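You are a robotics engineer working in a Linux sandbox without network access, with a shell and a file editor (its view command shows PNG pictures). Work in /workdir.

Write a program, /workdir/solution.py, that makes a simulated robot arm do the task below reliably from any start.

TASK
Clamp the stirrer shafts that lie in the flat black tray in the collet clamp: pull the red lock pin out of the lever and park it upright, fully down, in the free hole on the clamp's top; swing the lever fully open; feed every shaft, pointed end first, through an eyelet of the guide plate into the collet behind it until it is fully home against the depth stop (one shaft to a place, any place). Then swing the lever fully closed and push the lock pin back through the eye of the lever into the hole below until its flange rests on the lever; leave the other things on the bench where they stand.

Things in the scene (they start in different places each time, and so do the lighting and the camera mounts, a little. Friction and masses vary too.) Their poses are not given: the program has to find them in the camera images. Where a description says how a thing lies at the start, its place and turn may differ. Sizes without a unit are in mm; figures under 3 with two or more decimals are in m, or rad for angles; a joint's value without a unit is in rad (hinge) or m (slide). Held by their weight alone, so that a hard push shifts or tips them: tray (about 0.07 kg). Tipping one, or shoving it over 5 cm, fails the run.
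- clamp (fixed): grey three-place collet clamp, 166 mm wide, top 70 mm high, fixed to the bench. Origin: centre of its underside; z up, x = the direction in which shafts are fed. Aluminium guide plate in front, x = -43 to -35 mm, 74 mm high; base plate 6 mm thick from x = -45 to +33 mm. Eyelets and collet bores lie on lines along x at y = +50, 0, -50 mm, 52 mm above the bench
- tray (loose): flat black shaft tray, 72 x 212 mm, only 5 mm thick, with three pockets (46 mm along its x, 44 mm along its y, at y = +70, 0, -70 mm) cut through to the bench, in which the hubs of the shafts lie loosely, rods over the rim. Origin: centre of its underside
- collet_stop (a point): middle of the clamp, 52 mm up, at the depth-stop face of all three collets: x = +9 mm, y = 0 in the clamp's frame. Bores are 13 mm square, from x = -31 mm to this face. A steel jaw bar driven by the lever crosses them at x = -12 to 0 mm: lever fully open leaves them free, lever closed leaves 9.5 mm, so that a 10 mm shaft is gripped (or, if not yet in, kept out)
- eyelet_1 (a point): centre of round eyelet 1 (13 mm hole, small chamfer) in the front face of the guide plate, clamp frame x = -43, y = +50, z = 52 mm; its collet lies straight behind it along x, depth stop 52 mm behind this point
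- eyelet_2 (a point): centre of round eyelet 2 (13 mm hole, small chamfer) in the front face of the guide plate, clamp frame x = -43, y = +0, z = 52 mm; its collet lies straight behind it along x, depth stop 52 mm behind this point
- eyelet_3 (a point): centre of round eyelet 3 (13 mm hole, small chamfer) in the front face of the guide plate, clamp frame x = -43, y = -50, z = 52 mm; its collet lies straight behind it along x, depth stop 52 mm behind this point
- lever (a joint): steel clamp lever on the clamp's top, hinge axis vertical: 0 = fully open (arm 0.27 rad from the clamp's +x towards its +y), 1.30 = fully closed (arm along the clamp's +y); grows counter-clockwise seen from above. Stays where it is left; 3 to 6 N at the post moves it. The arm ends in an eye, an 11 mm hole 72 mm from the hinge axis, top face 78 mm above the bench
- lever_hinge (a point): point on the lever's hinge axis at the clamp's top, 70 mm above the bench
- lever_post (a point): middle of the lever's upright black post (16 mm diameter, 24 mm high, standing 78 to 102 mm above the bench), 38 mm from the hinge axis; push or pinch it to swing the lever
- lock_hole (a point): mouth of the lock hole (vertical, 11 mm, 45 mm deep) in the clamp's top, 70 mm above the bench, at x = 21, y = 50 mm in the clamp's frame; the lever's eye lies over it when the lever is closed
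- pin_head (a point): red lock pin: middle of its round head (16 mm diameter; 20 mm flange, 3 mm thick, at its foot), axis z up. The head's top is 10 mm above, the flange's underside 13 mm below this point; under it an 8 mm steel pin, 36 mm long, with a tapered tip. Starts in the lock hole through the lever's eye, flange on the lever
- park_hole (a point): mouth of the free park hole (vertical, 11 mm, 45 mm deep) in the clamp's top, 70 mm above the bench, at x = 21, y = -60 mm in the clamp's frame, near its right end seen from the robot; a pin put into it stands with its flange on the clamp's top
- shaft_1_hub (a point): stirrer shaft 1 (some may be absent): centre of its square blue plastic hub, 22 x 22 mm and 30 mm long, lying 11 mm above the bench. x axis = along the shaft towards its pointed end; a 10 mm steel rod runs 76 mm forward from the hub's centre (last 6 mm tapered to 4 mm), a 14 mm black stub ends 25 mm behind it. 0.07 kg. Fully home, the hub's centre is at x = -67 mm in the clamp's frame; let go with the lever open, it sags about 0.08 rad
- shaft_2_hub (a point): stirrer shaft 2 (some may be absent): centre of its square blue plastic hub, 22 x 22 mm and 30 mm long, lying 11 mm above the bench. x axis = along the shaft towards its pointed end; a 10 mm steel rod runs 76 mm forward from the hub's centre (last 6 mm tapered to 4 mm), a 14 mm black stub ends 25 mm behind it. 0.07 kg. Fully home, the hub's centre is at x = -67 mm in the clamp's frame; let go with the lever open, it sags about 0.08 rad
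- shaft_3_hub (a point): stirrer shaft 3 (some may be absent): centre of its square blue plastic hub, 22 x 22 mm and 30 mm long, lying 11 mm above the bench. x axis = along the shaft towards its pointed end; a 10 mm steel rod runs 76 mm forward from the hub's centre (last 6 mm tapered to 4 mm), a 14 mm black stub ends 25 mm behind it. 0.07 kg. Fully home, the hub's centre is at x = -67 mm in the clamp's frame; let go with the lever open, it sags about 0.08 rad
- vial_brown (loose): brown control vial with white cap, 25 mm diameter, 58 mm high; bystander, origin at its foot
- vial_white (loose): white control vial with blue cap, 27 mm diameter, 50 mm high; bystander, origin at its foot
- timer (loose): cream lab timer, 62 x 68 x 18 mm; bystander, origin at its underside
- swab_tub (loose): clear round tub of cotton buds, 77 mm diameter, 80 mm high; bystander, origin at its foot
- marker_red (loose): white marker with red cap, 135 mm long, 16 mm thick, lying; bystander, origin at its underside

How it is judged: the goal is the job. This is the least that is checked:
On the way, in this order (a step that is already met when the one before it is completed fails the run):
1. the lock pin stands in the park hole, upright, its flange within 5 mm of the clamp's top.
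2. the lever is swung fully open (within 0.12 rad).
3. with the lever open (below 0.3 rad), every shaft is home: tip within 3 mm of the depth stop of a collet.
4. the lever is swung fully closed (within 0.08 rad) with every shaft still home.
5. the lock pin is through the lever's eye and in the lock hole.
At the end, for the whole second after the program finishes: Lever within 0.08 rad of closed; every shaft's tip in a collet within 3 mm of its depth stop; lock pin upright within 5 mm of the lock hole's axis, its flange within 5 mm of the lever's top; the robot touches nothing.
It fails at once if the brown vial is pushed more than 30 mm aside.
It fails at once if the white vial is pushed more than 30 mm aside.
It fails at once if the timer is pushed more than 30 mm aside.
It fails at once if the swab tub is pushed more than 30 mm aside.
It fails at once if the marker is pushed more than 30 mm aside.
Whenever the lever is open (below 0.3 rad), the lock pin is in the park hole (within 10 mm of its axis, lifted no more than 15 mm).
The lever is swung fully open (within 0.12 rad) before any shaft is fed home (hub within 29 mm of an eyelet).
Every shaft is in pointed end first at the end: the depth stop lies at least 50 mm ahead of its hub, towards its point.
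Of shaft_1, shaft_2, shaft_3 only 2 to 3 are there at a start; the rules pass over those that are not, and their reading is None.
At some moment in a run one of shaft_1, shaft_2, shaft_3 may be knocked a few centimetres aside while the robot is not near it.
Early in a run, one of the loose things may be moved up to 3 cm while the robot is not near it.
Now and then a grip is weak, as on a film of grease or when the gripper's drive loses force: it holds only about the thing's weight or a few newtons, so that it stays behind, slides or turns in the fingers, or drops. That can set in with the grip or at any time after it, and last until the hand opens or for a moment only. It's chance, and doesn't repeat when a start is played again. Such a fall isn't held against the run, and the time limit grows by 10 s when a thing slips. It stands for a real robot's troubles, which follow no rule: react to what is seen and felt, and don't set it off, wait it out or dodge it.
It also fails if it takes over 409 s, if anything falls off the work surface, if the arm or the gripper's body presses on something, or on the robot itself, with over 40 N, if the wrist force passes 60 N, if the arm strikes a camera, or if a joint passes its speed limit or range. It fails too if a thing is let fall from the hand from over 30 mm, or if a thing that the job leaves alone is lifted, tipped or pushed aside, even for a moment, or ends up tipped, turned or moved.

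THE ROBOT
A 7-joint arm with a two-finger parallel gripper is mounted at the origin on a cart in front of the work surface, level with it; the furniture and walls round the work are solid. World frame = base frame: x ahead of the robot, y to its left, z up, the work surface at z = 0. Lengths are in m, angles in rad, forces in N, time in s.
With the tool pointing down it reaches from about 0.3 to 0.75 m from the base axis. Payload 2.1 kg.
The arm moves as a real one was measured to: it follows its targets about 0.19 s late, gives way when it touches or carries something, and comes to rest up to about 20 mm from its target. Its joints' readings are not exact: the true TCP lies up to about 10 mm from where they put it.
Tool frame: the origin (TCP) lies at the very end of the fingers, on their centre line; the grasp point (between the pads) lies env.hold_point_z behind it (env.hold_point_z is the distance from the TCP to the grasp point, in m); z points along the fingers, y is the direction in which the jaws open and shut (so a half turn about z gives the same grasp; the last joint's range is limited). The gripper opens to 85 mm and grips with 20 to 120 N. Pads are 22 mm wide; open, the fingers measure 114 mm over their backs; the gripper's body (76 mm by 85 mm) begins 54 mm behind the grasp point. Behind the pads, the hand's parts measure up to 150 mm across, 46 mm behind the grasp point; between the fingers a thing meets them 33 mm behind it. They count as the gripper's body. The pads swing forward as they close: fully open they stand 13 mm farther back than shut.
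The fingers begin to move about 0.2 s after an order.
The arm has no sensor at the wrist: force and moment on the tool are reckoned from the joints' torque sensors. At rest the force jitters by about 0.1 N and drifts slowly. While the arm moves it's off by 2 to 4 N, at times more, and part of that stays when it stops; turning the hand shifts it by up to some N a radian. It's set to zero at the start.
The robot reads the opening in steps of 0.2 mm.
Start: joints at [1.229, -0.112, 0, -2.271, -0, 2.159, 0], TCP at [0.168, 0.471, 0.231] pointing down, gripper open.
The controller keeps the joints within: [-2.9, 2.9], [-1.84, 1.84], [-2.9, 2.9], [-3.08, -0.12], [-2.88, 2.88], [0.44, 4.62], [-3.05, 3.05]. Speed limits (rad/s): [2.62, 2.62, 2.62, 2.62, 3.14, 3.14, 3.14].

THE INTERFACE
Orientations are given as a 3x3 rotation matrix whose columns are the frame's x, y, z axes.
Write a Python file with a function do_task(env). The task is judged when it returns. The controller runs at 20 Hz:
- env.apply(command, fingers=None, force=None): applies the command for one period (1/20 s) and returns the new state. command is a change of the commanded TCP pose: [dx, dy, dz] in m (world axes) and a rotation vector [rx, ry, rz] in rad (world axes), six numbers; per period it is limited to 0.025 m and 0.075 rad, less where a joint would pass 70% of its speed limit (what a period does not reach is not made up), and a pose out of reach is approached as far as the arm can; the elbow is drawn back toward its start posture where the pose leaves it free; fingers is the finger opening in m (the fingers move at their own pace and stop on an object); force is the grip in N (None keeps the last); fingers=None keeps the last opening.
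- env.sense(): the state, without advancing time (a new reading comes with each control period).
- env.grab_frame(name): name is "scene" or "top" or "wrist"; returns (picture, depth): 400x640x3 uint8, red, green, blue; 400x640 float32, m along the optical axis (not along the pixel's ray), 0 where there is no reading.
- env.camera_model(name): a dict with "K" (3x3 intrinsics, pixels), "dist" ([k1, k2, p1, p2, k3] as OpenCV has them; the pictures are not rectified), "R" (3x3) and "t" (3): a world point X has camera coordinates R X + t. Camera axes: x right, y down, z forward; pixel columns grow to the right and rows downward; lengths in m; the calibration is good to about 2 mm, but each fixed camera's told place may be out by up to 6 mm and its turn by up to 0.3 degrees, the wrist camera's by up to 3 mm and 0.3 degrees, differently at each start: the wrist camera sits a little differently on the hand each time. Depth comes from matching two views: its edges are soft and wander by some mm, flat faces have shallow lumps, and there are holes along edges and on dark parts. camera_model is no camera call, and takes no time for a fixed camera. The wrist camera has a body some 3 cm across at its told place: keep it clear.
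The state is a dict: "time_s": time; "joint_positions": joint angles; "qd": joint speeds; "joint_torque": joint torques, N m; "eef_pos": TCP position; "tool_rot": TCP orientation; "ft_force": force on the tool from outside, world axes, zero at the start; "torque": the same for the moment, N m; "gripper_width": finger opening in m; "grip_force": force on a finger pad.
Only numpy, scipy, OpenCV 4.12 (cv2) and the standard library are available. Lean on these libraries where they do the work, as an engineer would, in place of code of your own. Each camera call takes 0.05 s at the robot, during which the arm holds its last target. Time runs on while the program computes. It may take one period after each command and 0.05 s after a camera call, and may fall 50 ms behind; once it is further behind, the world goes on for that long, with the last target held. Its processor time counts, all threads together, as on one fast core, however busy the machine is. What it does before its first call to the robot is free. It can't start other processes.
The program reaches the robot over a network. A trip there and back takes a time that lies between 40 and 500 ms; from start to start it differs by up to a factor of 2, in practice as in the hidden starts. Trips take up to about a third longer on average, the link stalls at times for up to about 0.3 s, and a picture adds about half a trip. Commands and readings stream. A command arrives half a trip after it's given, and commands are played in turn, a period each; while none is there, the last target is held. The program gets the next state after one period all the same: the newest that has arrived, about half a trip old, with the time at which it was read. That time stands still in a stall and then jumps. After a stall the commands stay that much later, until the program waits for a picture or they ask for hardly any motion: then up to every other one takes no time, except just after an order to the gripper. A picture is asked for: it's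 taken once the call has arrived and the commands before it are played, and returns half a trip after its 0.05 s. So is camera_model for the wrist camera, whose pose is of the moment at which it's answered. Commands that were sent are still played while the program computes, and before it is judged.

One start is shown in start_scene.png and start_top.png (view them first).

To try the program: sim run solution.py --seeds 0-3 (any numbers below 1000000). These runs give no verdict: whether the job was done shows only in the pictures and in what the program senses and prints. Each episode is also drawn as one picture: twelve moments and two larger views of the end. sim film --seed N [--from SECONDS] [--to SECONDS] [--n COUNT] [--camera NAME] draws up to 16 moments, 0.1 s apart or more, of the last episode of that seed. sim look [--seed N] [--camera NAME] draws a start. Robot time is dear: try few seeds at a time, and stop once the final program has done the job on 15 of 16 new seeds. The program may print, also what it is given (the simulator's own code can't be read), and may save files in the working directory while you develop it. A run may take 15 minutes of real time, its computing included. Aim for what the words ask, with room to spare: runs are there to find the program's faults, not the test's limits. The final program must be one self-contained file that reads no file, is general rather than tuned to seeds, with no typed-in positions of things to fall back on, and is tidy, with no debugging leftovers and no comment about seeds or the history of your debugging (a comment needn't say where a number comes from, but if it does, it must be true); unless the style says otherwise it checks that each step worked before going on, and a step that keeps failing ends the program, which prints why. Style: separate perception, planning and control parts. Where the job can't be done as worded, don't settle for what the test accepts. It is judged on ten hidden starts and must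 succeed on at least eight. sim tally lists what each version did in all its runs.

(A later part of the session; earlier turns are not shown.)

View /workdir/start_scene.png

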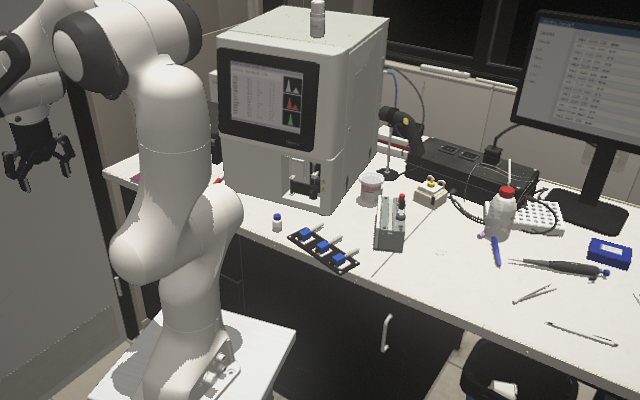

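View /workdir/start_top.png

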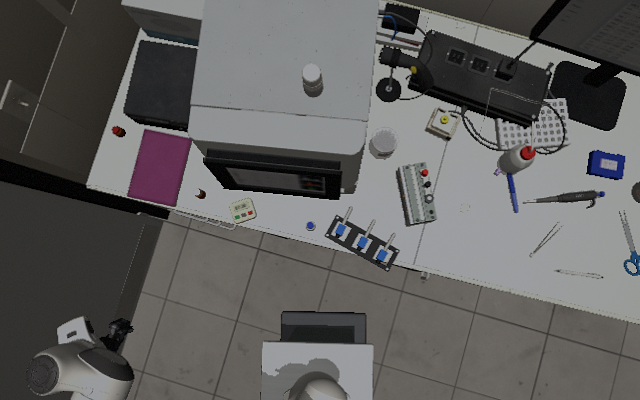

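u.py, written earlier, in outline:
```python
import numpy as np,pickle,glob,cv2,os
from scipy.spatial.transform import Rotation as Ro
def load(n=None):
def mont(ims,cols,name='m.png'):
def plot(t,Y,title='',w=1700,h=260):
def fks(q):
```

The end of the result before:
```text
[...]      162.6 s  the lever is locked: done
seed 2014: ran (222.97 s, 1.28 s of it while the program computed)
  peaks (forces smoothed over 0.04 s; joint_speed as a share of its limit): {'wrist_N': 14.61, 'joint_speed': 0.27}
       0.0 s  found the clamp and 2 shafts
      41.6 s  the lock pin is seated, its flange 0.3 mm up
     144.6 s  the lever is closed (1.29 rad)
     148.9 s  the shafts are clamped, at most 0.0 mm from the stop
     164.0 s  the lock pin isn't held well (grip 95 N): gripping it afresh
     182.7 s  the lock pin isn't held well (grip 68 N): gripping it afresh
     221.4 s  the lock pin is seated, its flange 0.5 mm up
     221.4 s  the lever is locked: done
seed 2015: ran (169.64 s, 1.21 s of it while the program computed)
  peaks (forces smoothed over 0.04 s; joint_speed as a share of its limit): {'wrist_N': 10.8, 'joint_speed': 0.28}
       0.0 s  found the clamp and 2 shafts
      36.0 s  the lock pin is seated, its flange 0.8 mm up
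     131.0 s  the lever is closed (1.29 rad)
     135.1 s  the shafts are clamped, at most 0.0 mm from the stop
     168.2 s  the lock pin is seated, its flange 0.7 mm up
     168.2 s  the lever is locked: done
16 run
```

```bash
cd /workdir; python3 -c "
from u import *
fs=sorted(glob.glob('pics/film_*_20[01][0-9].png'))
ims=[]
for f in fs:
    I=cv2.imread(f)[675:];a=np.hstack([I[:330,250:600],I[90:420,720:1080]]);cv2.putText(a,f[-8:-4],(5,320),0,.8,(0,255,255),2);ims.append(cv2.resize(a,None,fx=.9,fy=.9))
mont(ims,3)"; sim film --seed 2014 --from 158 --to 185 --n 16 --camera wrist; sim film --seed 2000 --from 114 --to 128 --n 8 --camera wrist; grep "lever is open" ev2.txt | awk '{printf "%s ",$7}'; sim tally | tail -8
```

View /workdir/m.png

```text
picture: /workdir/pics/part_1_2014.png
picture: /workdir/pics/part_2_2000.png
(-0.00 (-0.01 (-0.00 (0.00 (-0.02 (-0.00 (0.00 (-0.01 (-0.01 (0.00 (0.00 (-0.00 (-0.00 (-0.00 (-0.01 (-0.00 version 13, ti5.py: 1 runs, on seeds 5; peak wrist force 10 N, highest fall 23 mm, largest shift of a thing to be left alone 10 mm
version 14, t.py: 1 runs, on seeds 8; peak wrist force 11 N, highest fall 8 mm, largest shift of a thing to be left alone 0 mm
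version 15, t.py: 1 runs, on seeds 8; peak wrist force 5 N, highest fall 65 mm, largest shift of a thing to be left alone 3 mm
version 16, t.py: 1 runs, on seeds 8; peak wrist force 3 N, highest fall 0 mm, largest shift of a thing to be left alone 0 mm
version 17, solution.py: 8 runs, on seeds 100-107; peak wrist force 11 N, highest fall 1 mm, largest shift of a thing to be left alone 25 mm
version 18, solution.py: 3 runs, on seeds 100,122,126; peak wrist force 13 N, highest fall 1 mm, largest shift of a thing to be left alone 15 mm
version 19, t.py: 1 runs, on seeds 124; peak wrist force 13 N, highest fall 7 mm, largest shift of a thing to be left alone 3 mm
version 20, solution.py as it stands: 16 runs, on seeds 2000-2015; peak wrist force 15 N, highest fall 9 mm, largest shift of a thing to be left alone 29 mm
```

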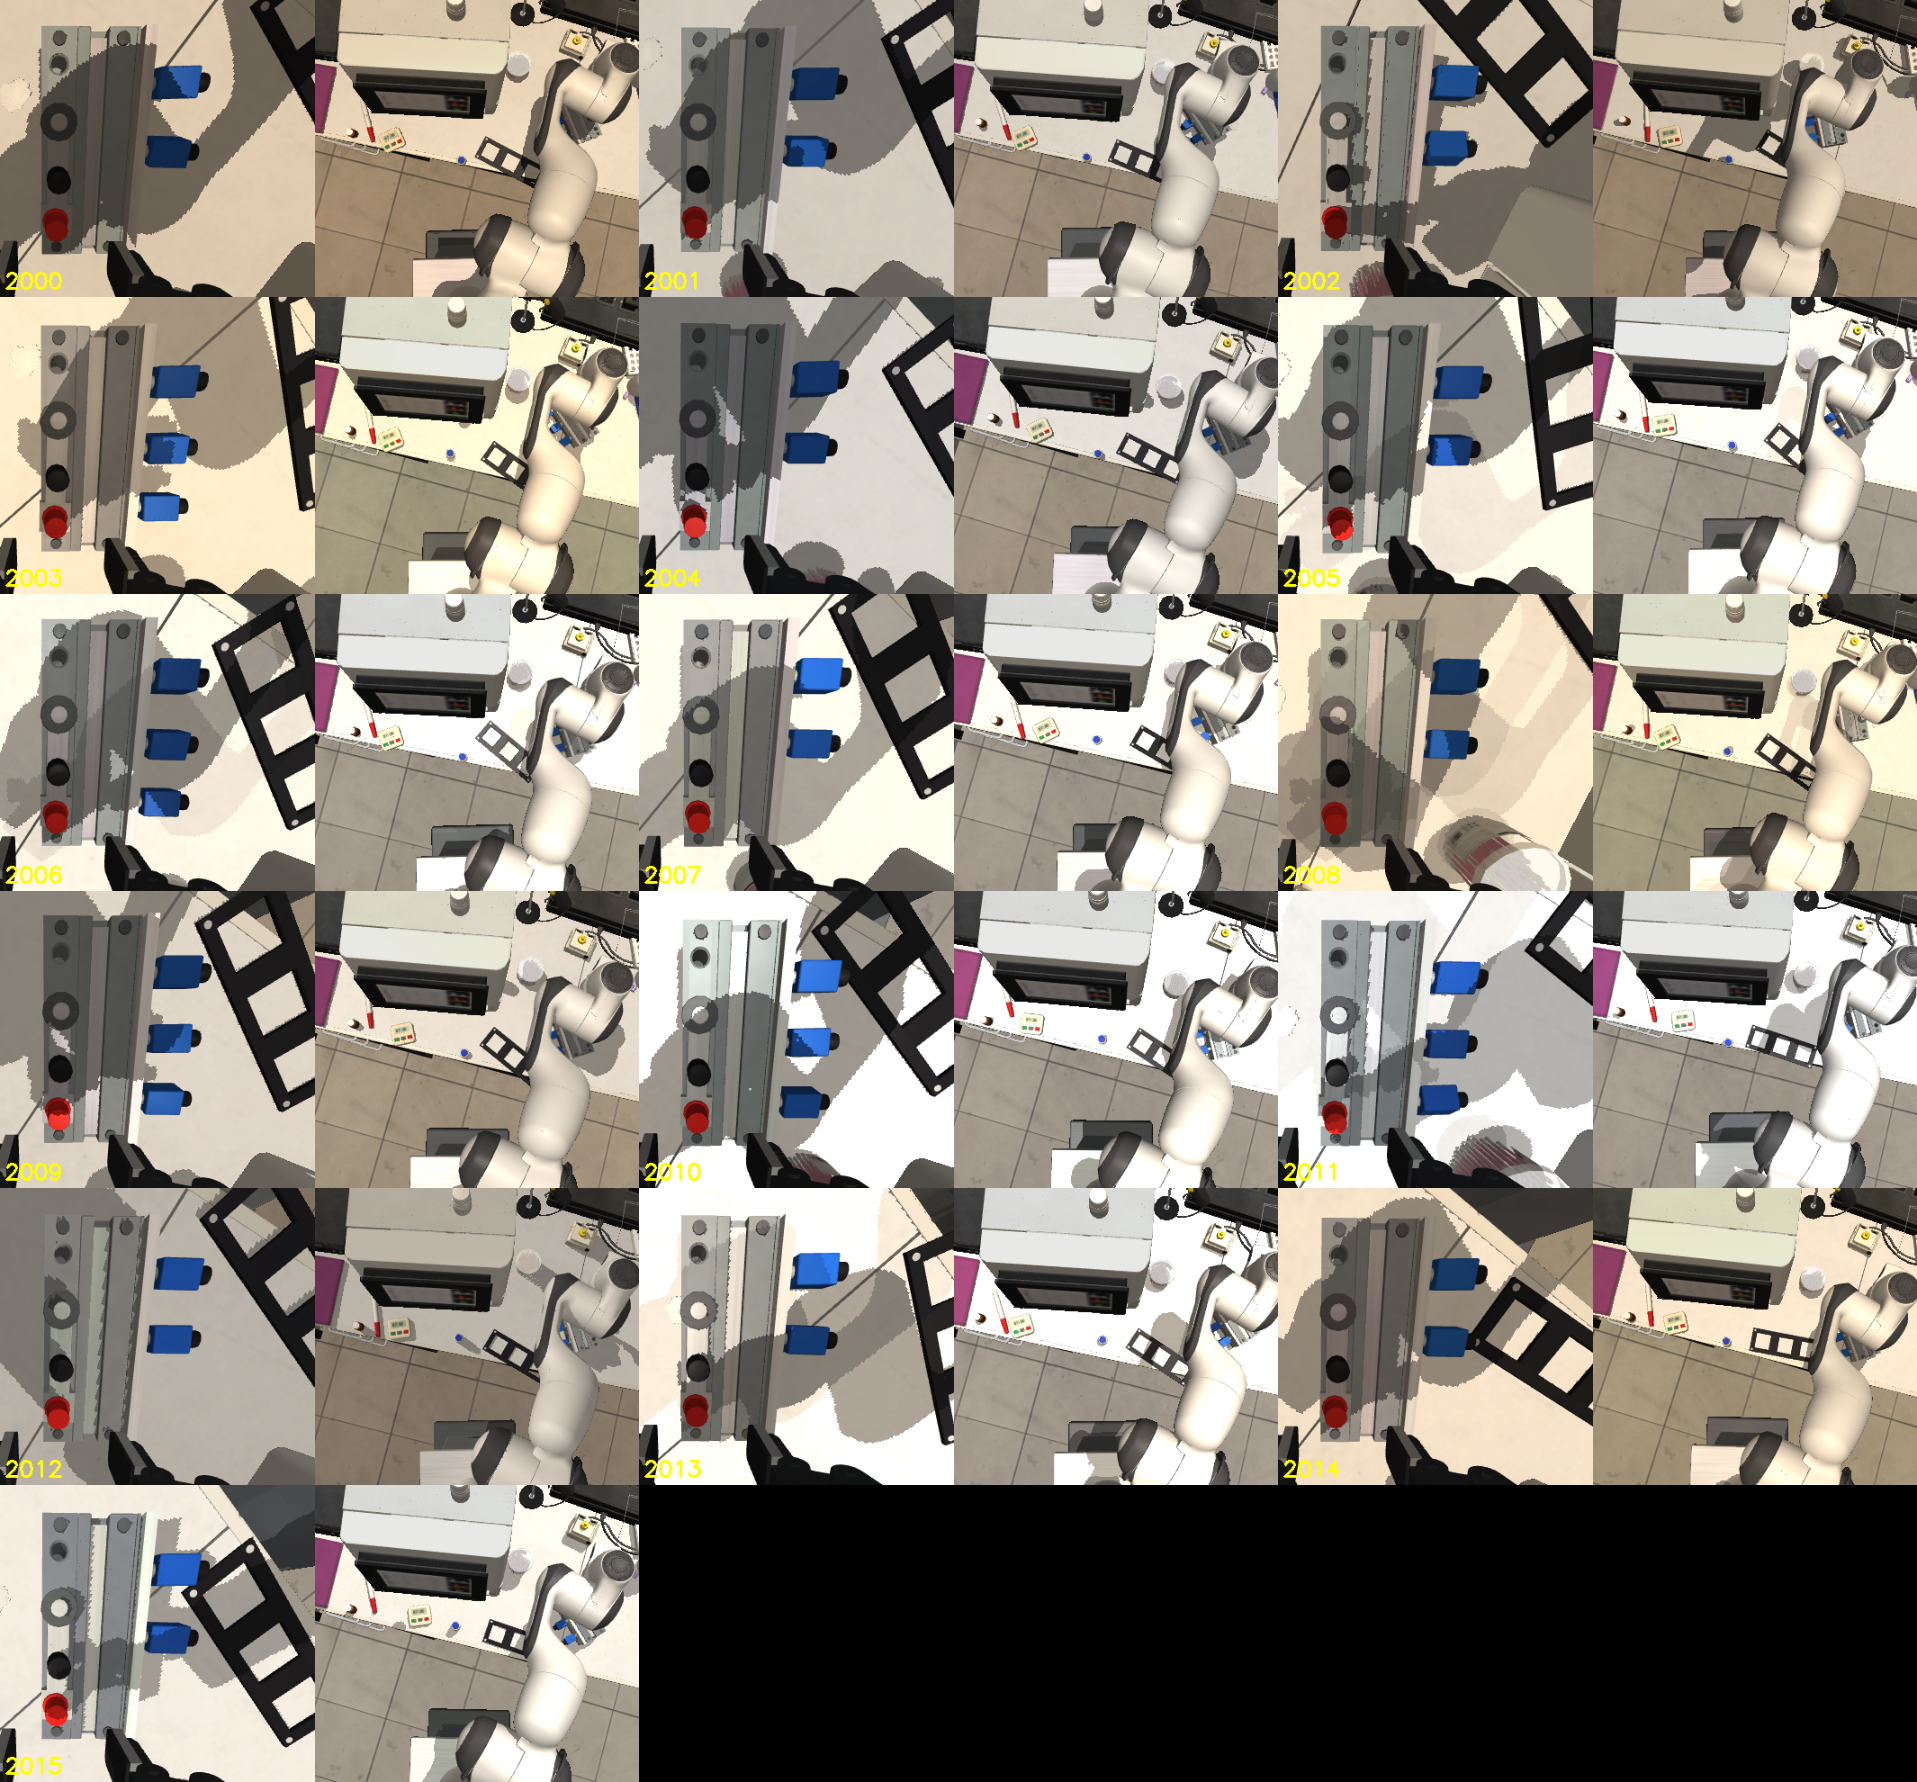

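```bash
cd /workdir; sim tally | head -13; for s in $(seq 2000 2015); do sim film --seed $s --from 0 --to 165 --n 4 --camera top; done | tail -2; python3 -c "
import cv2,glob;print(cv2.imread(sorted(glob.glob('pics/part_*_2015.png'))[0]).shape)"
```

View /workdir/pics/part_1_2014.png

```text
versions 1-8: 79 runs
version 9, t.py: 4 runs, on seeds 4,14,20,23; peak wrist force 10 N, highest fall 1 mm, largest shift of a thing to be left alone 30 mm
version 10, ti2.py: 1 runs, on seeds 2; peak wrist force 9 N, highest fall 16 mm, largest shift of a thing to be left alone 19 mm
version 11, ti3.py: 1 runs, on seeds 3; peak wrist force 10 N, highest fall 56 mm, largest shift of a thing to be left alone 16 mm
version 12, ti9.py: 1 runs, on seeds 9; peak wrist force 10 N, highest fall 1 mm, largest shift of a thing to be left alone 30 mm
version 13, ti5.py: 1 runs, on seeds 5; peak wrist force 10 N, highest fall 23 mm, largest shift of a thing to be left alone 10 mm
version 14, t.py: 1 runs, on seeds 8; peak wrist force 11 N, highest fall 8 mm, largest shift of a thing to be left alone 0 mm
version 15, t.py: 1 runs, on seeds 8; peak wrist force 5 N, highest fall 65 mm, largest shift of a thing to be left alone 3 mm
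version 16, t.py: 1 runs, on seeds 8; peak wrist force 3 N, highest fall 0 mm, largest shift of a thing to be left alone 0 mm
version 17, solution.py: 8 runs, on seeds 100-107; peak wrist force 11 N, highest fall 1 mm, largest shift of a thing to be left alone 25 mm
version 18, solution.py: 3 runs, on seeds 100,122,126; peak wrist force 13 N, highest fall 1 mm, largest shift of a thing to be left alone 15 mm
version 19, t.py: 1 runs, on seeds 124; peak wrist force 13 N, highest fall 7 mm, largest shift of a thing to be left alone 3 mm
version 20, solution.py as it stands: 16 runs, on seeds 2000-2015; peak wrist force 15 N, highest fall 9 mm, largest shift of a thing to be left alone 29 mm
picture: /workdir/pics/part_17_2014.png
picture: /workdir/pics/part_18_2015.png
(900, 1200, 3)
```

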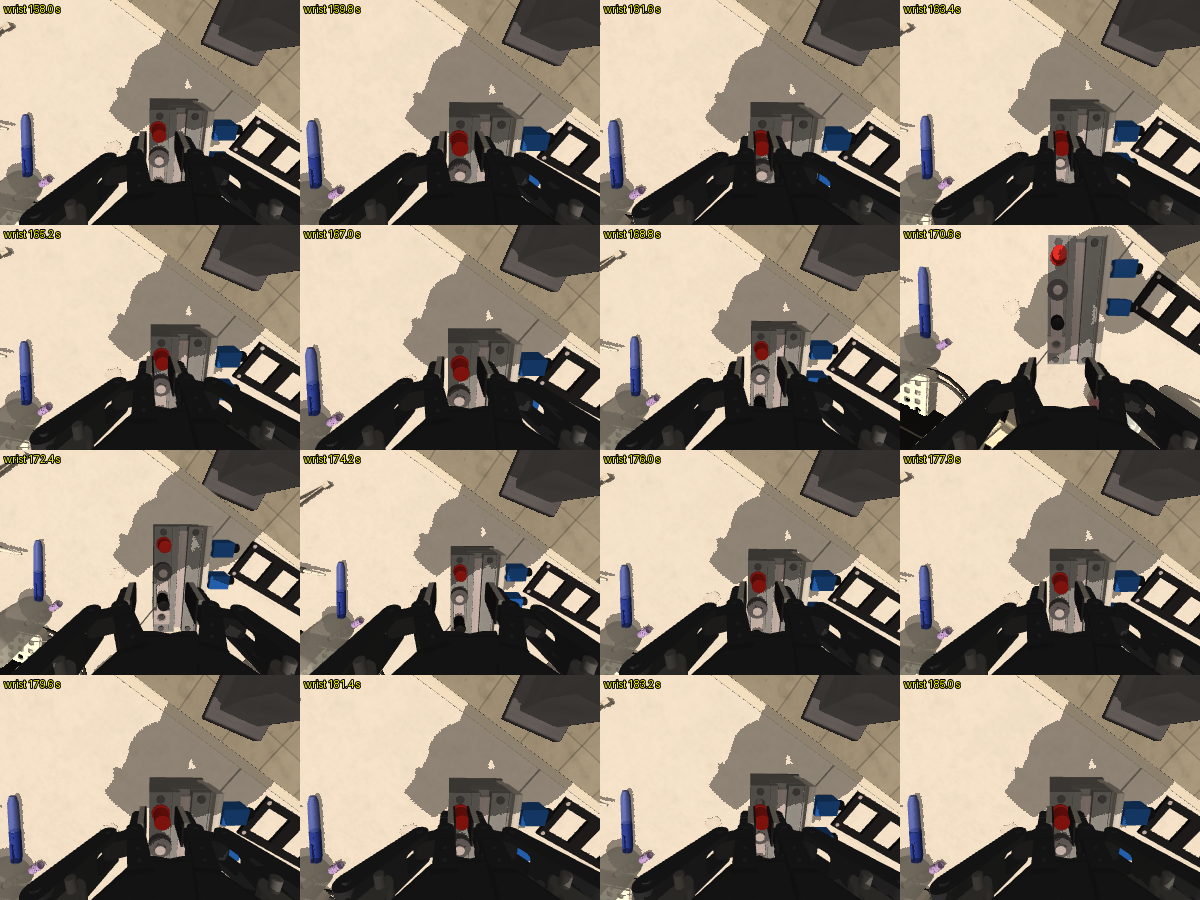

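```bash
cd /workdir; python3 -c "
from u import *
ims=[]
for s in range(2000,2016):
    I=cv2.imread(max(glob.glob(f'pics/part_*_{s}.png'),key=os.path.getmtime));E=cv2.imread(glob.glob(f'pics/film_*_{s}.png')[0])[675:,600:]
    g=[cv2.cvtColor(x,6)[110:320,130:430] for x in(I[:450,:600],I[:450,600:],E)]
    a=np.hstack([np.dstack([g[k],g[k],g[k+1]]) for k in(0,1)]).copy();cv2.putText(a,f'{s}: 0-55 s',(5,200),0,.6,(0,255,255),2);cv2.putText(a,'55 s-end',(305,200),0,.6,(0,255,255),2);ims.append(a)
mont(ims,3)"
```

View /workdir/m.png

View /workdir/pics/part_2_2000.png

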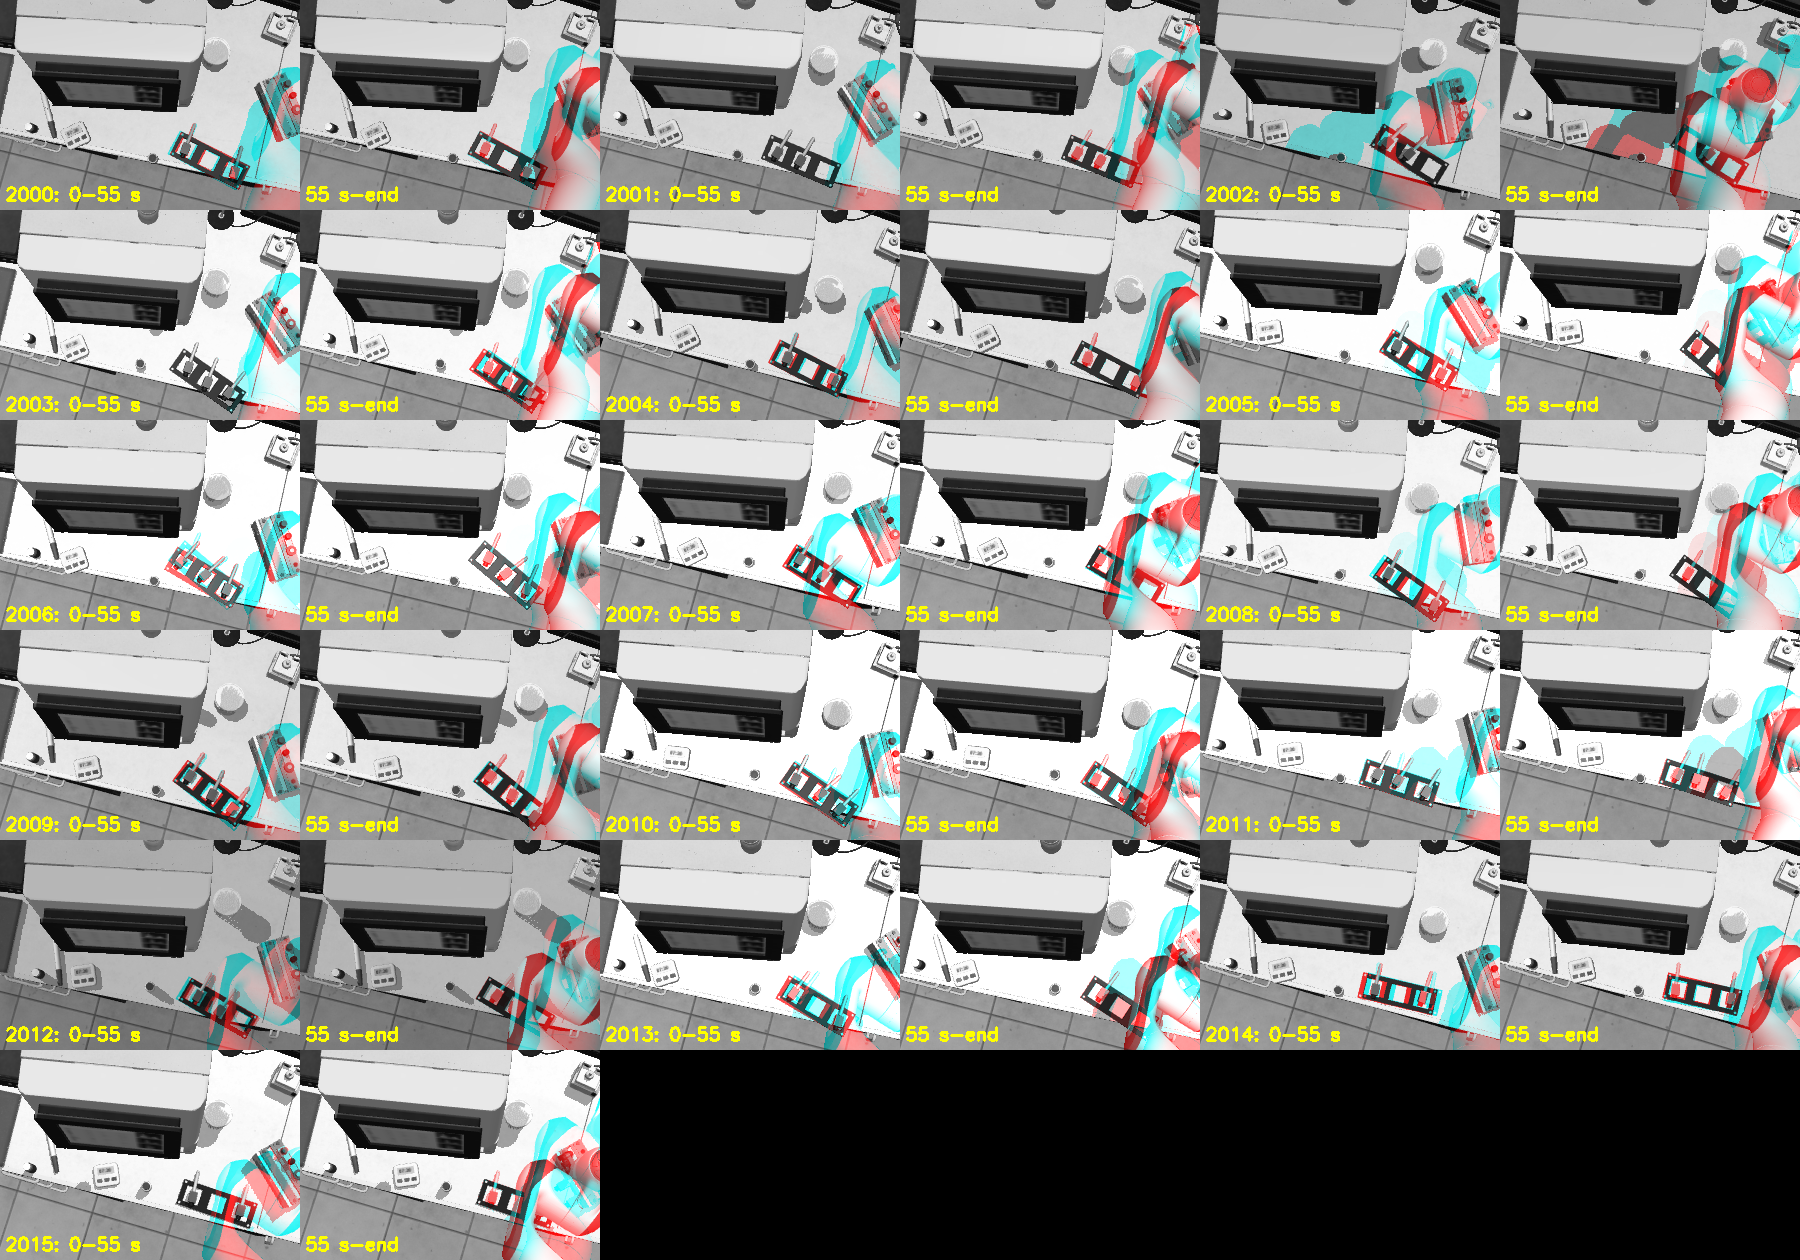

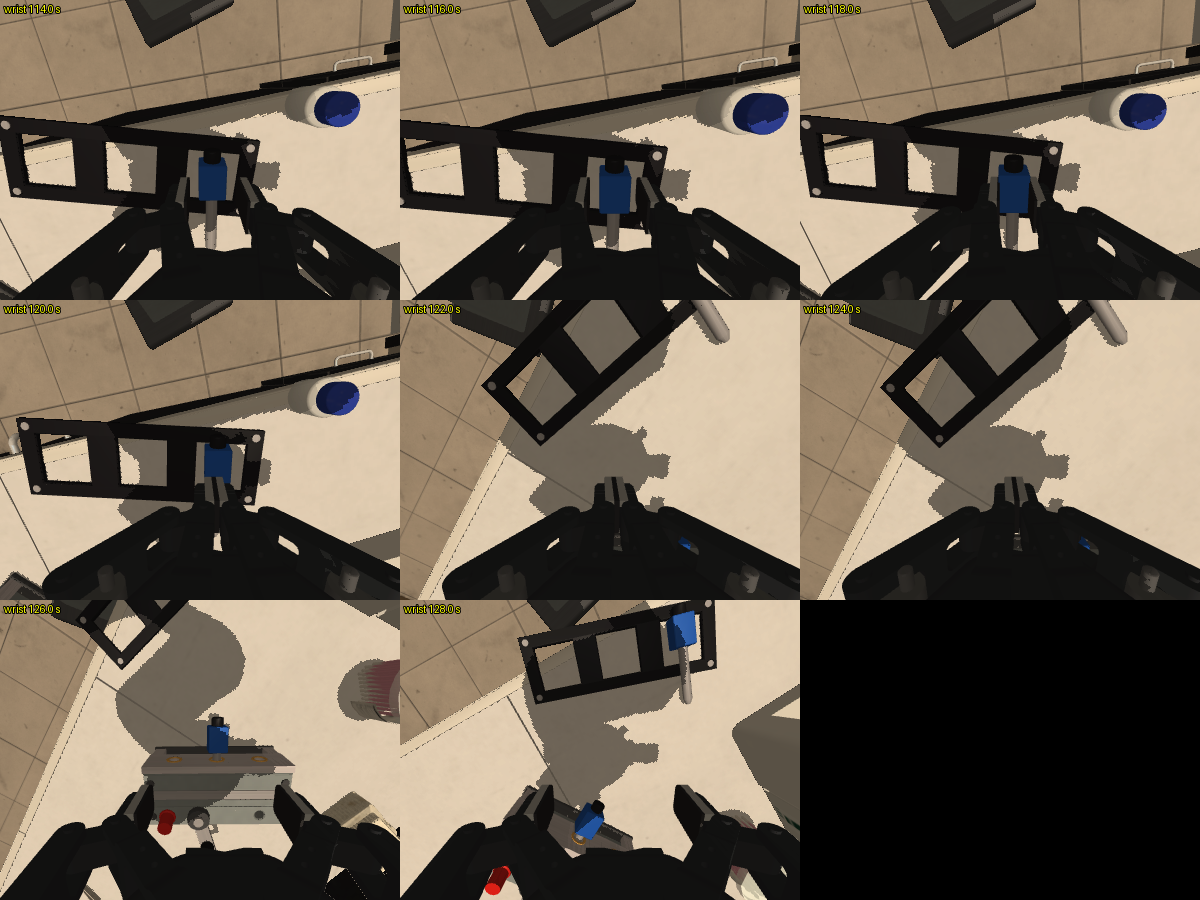

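```bash
cd /workdir; f=$(sim film --seed 2003 --from 60 --to 135 --n 16 --camera wrist | awk '{print $2}'); cp $f m.png; f=$(sim film --seed 2003 --from 54 --to 61 --n 4 --camera scene | awk '{print $2}'); cp $f m2.png
```

View /workdir/m.png

View /workdir/m2.png

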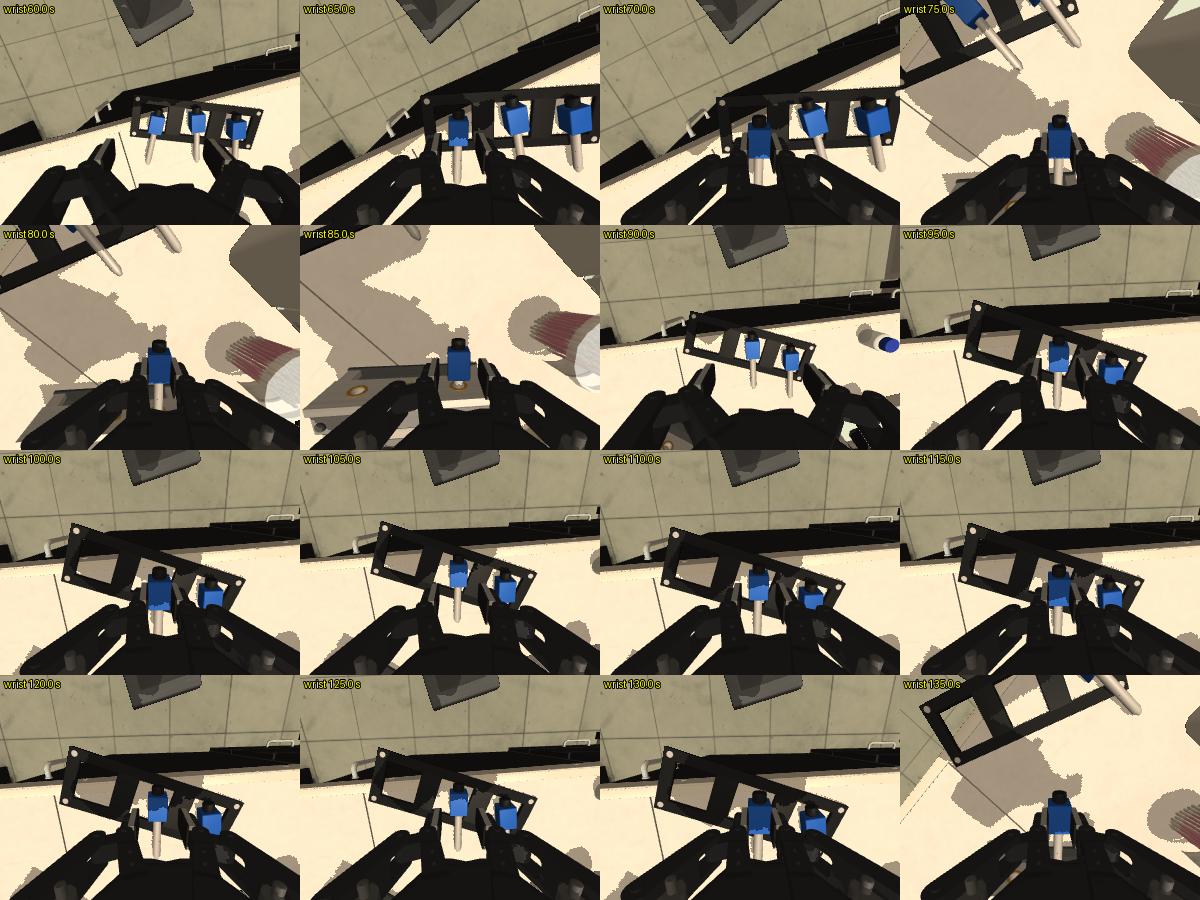

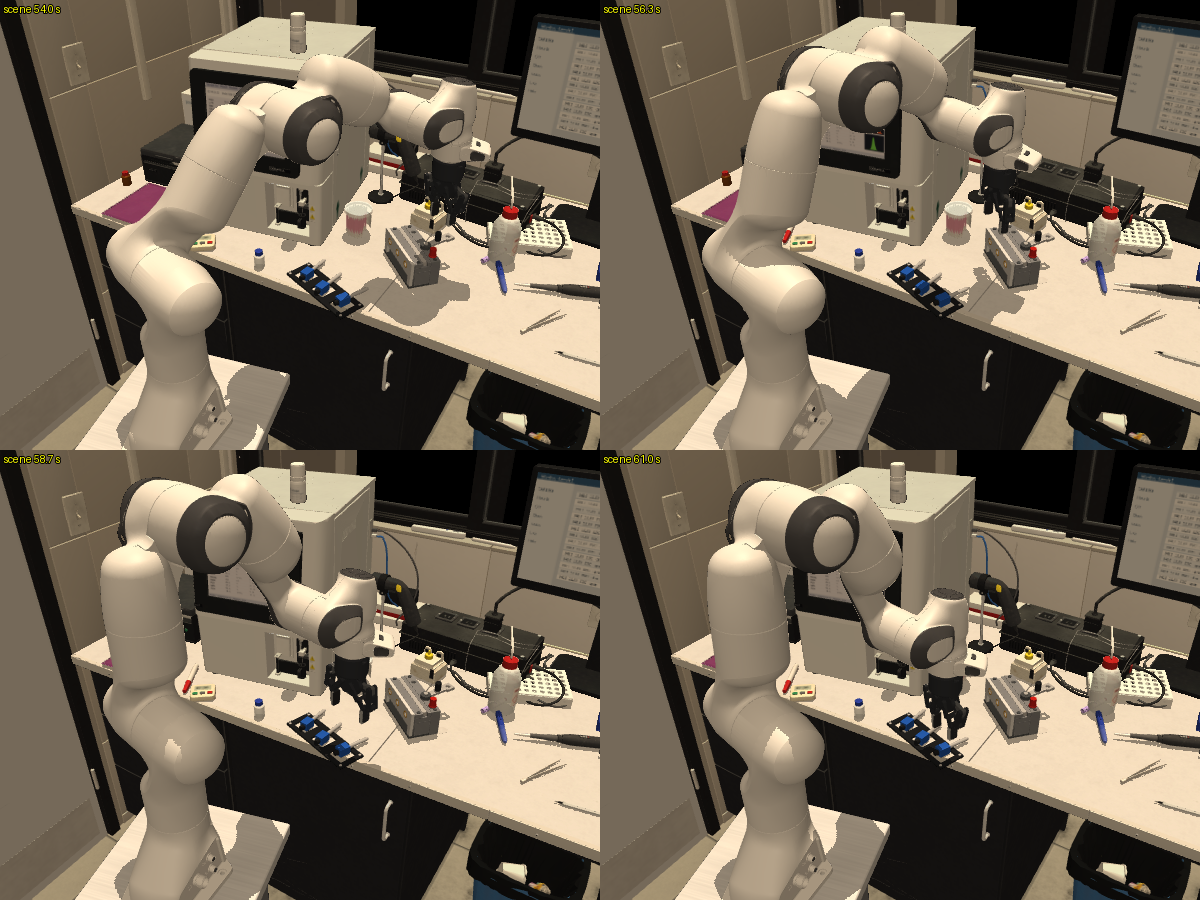

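```bash
cd /workdir; f=$(sim film --seed 2003 --from 64 --to 71.5 --n 16 --camera wrist | awk '{print $2}'); cp $f m.png; cat src/[0-4]*.py | cmp - solution.py && sim tally | tail -1; grep -nE "open\(|pickle|seed" solution.py
```

View /workdir/m.png

```text
version 20, solution.py as it stands: 16 runs, on seeds 2000-2015; peak wrist force 15 N, highest fall 9 mm, largest shift of a thing to be left alone 29 mm
```

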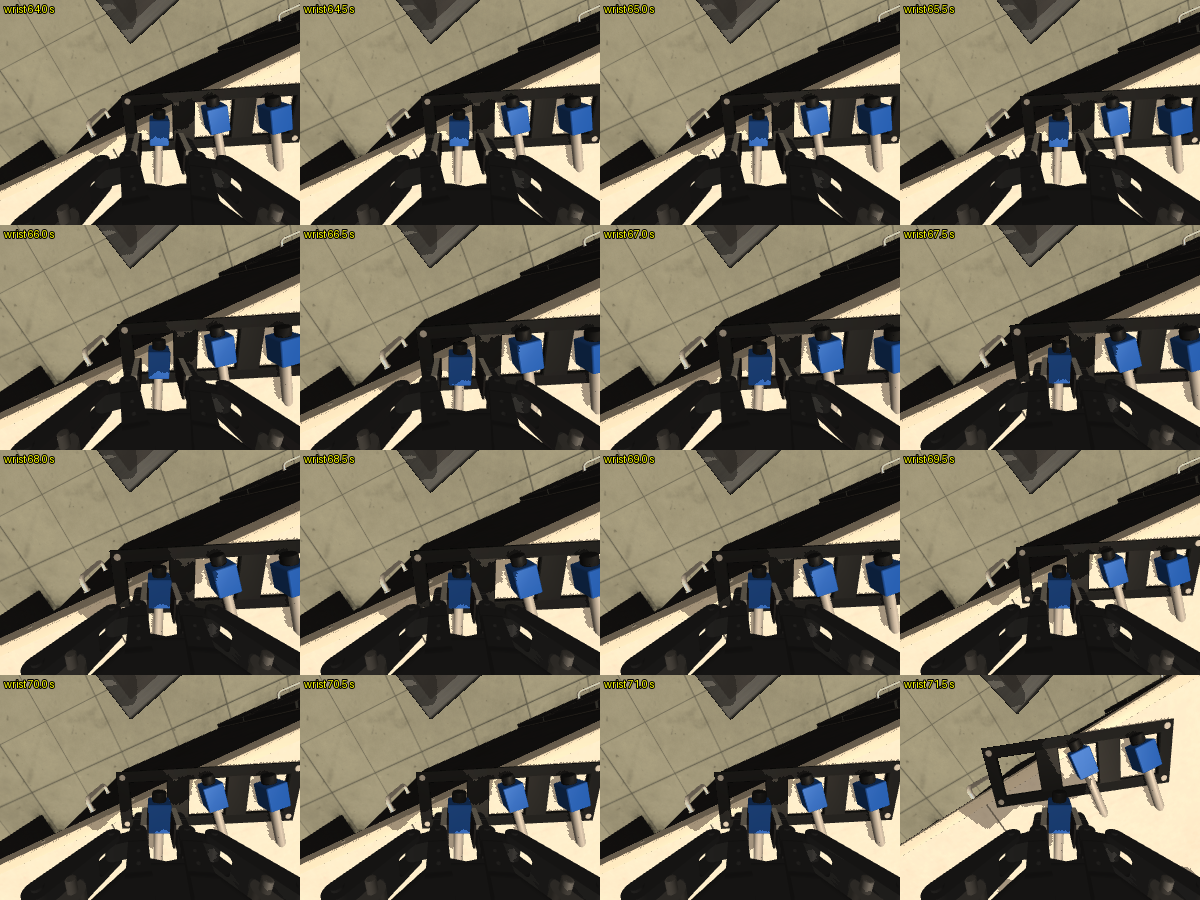

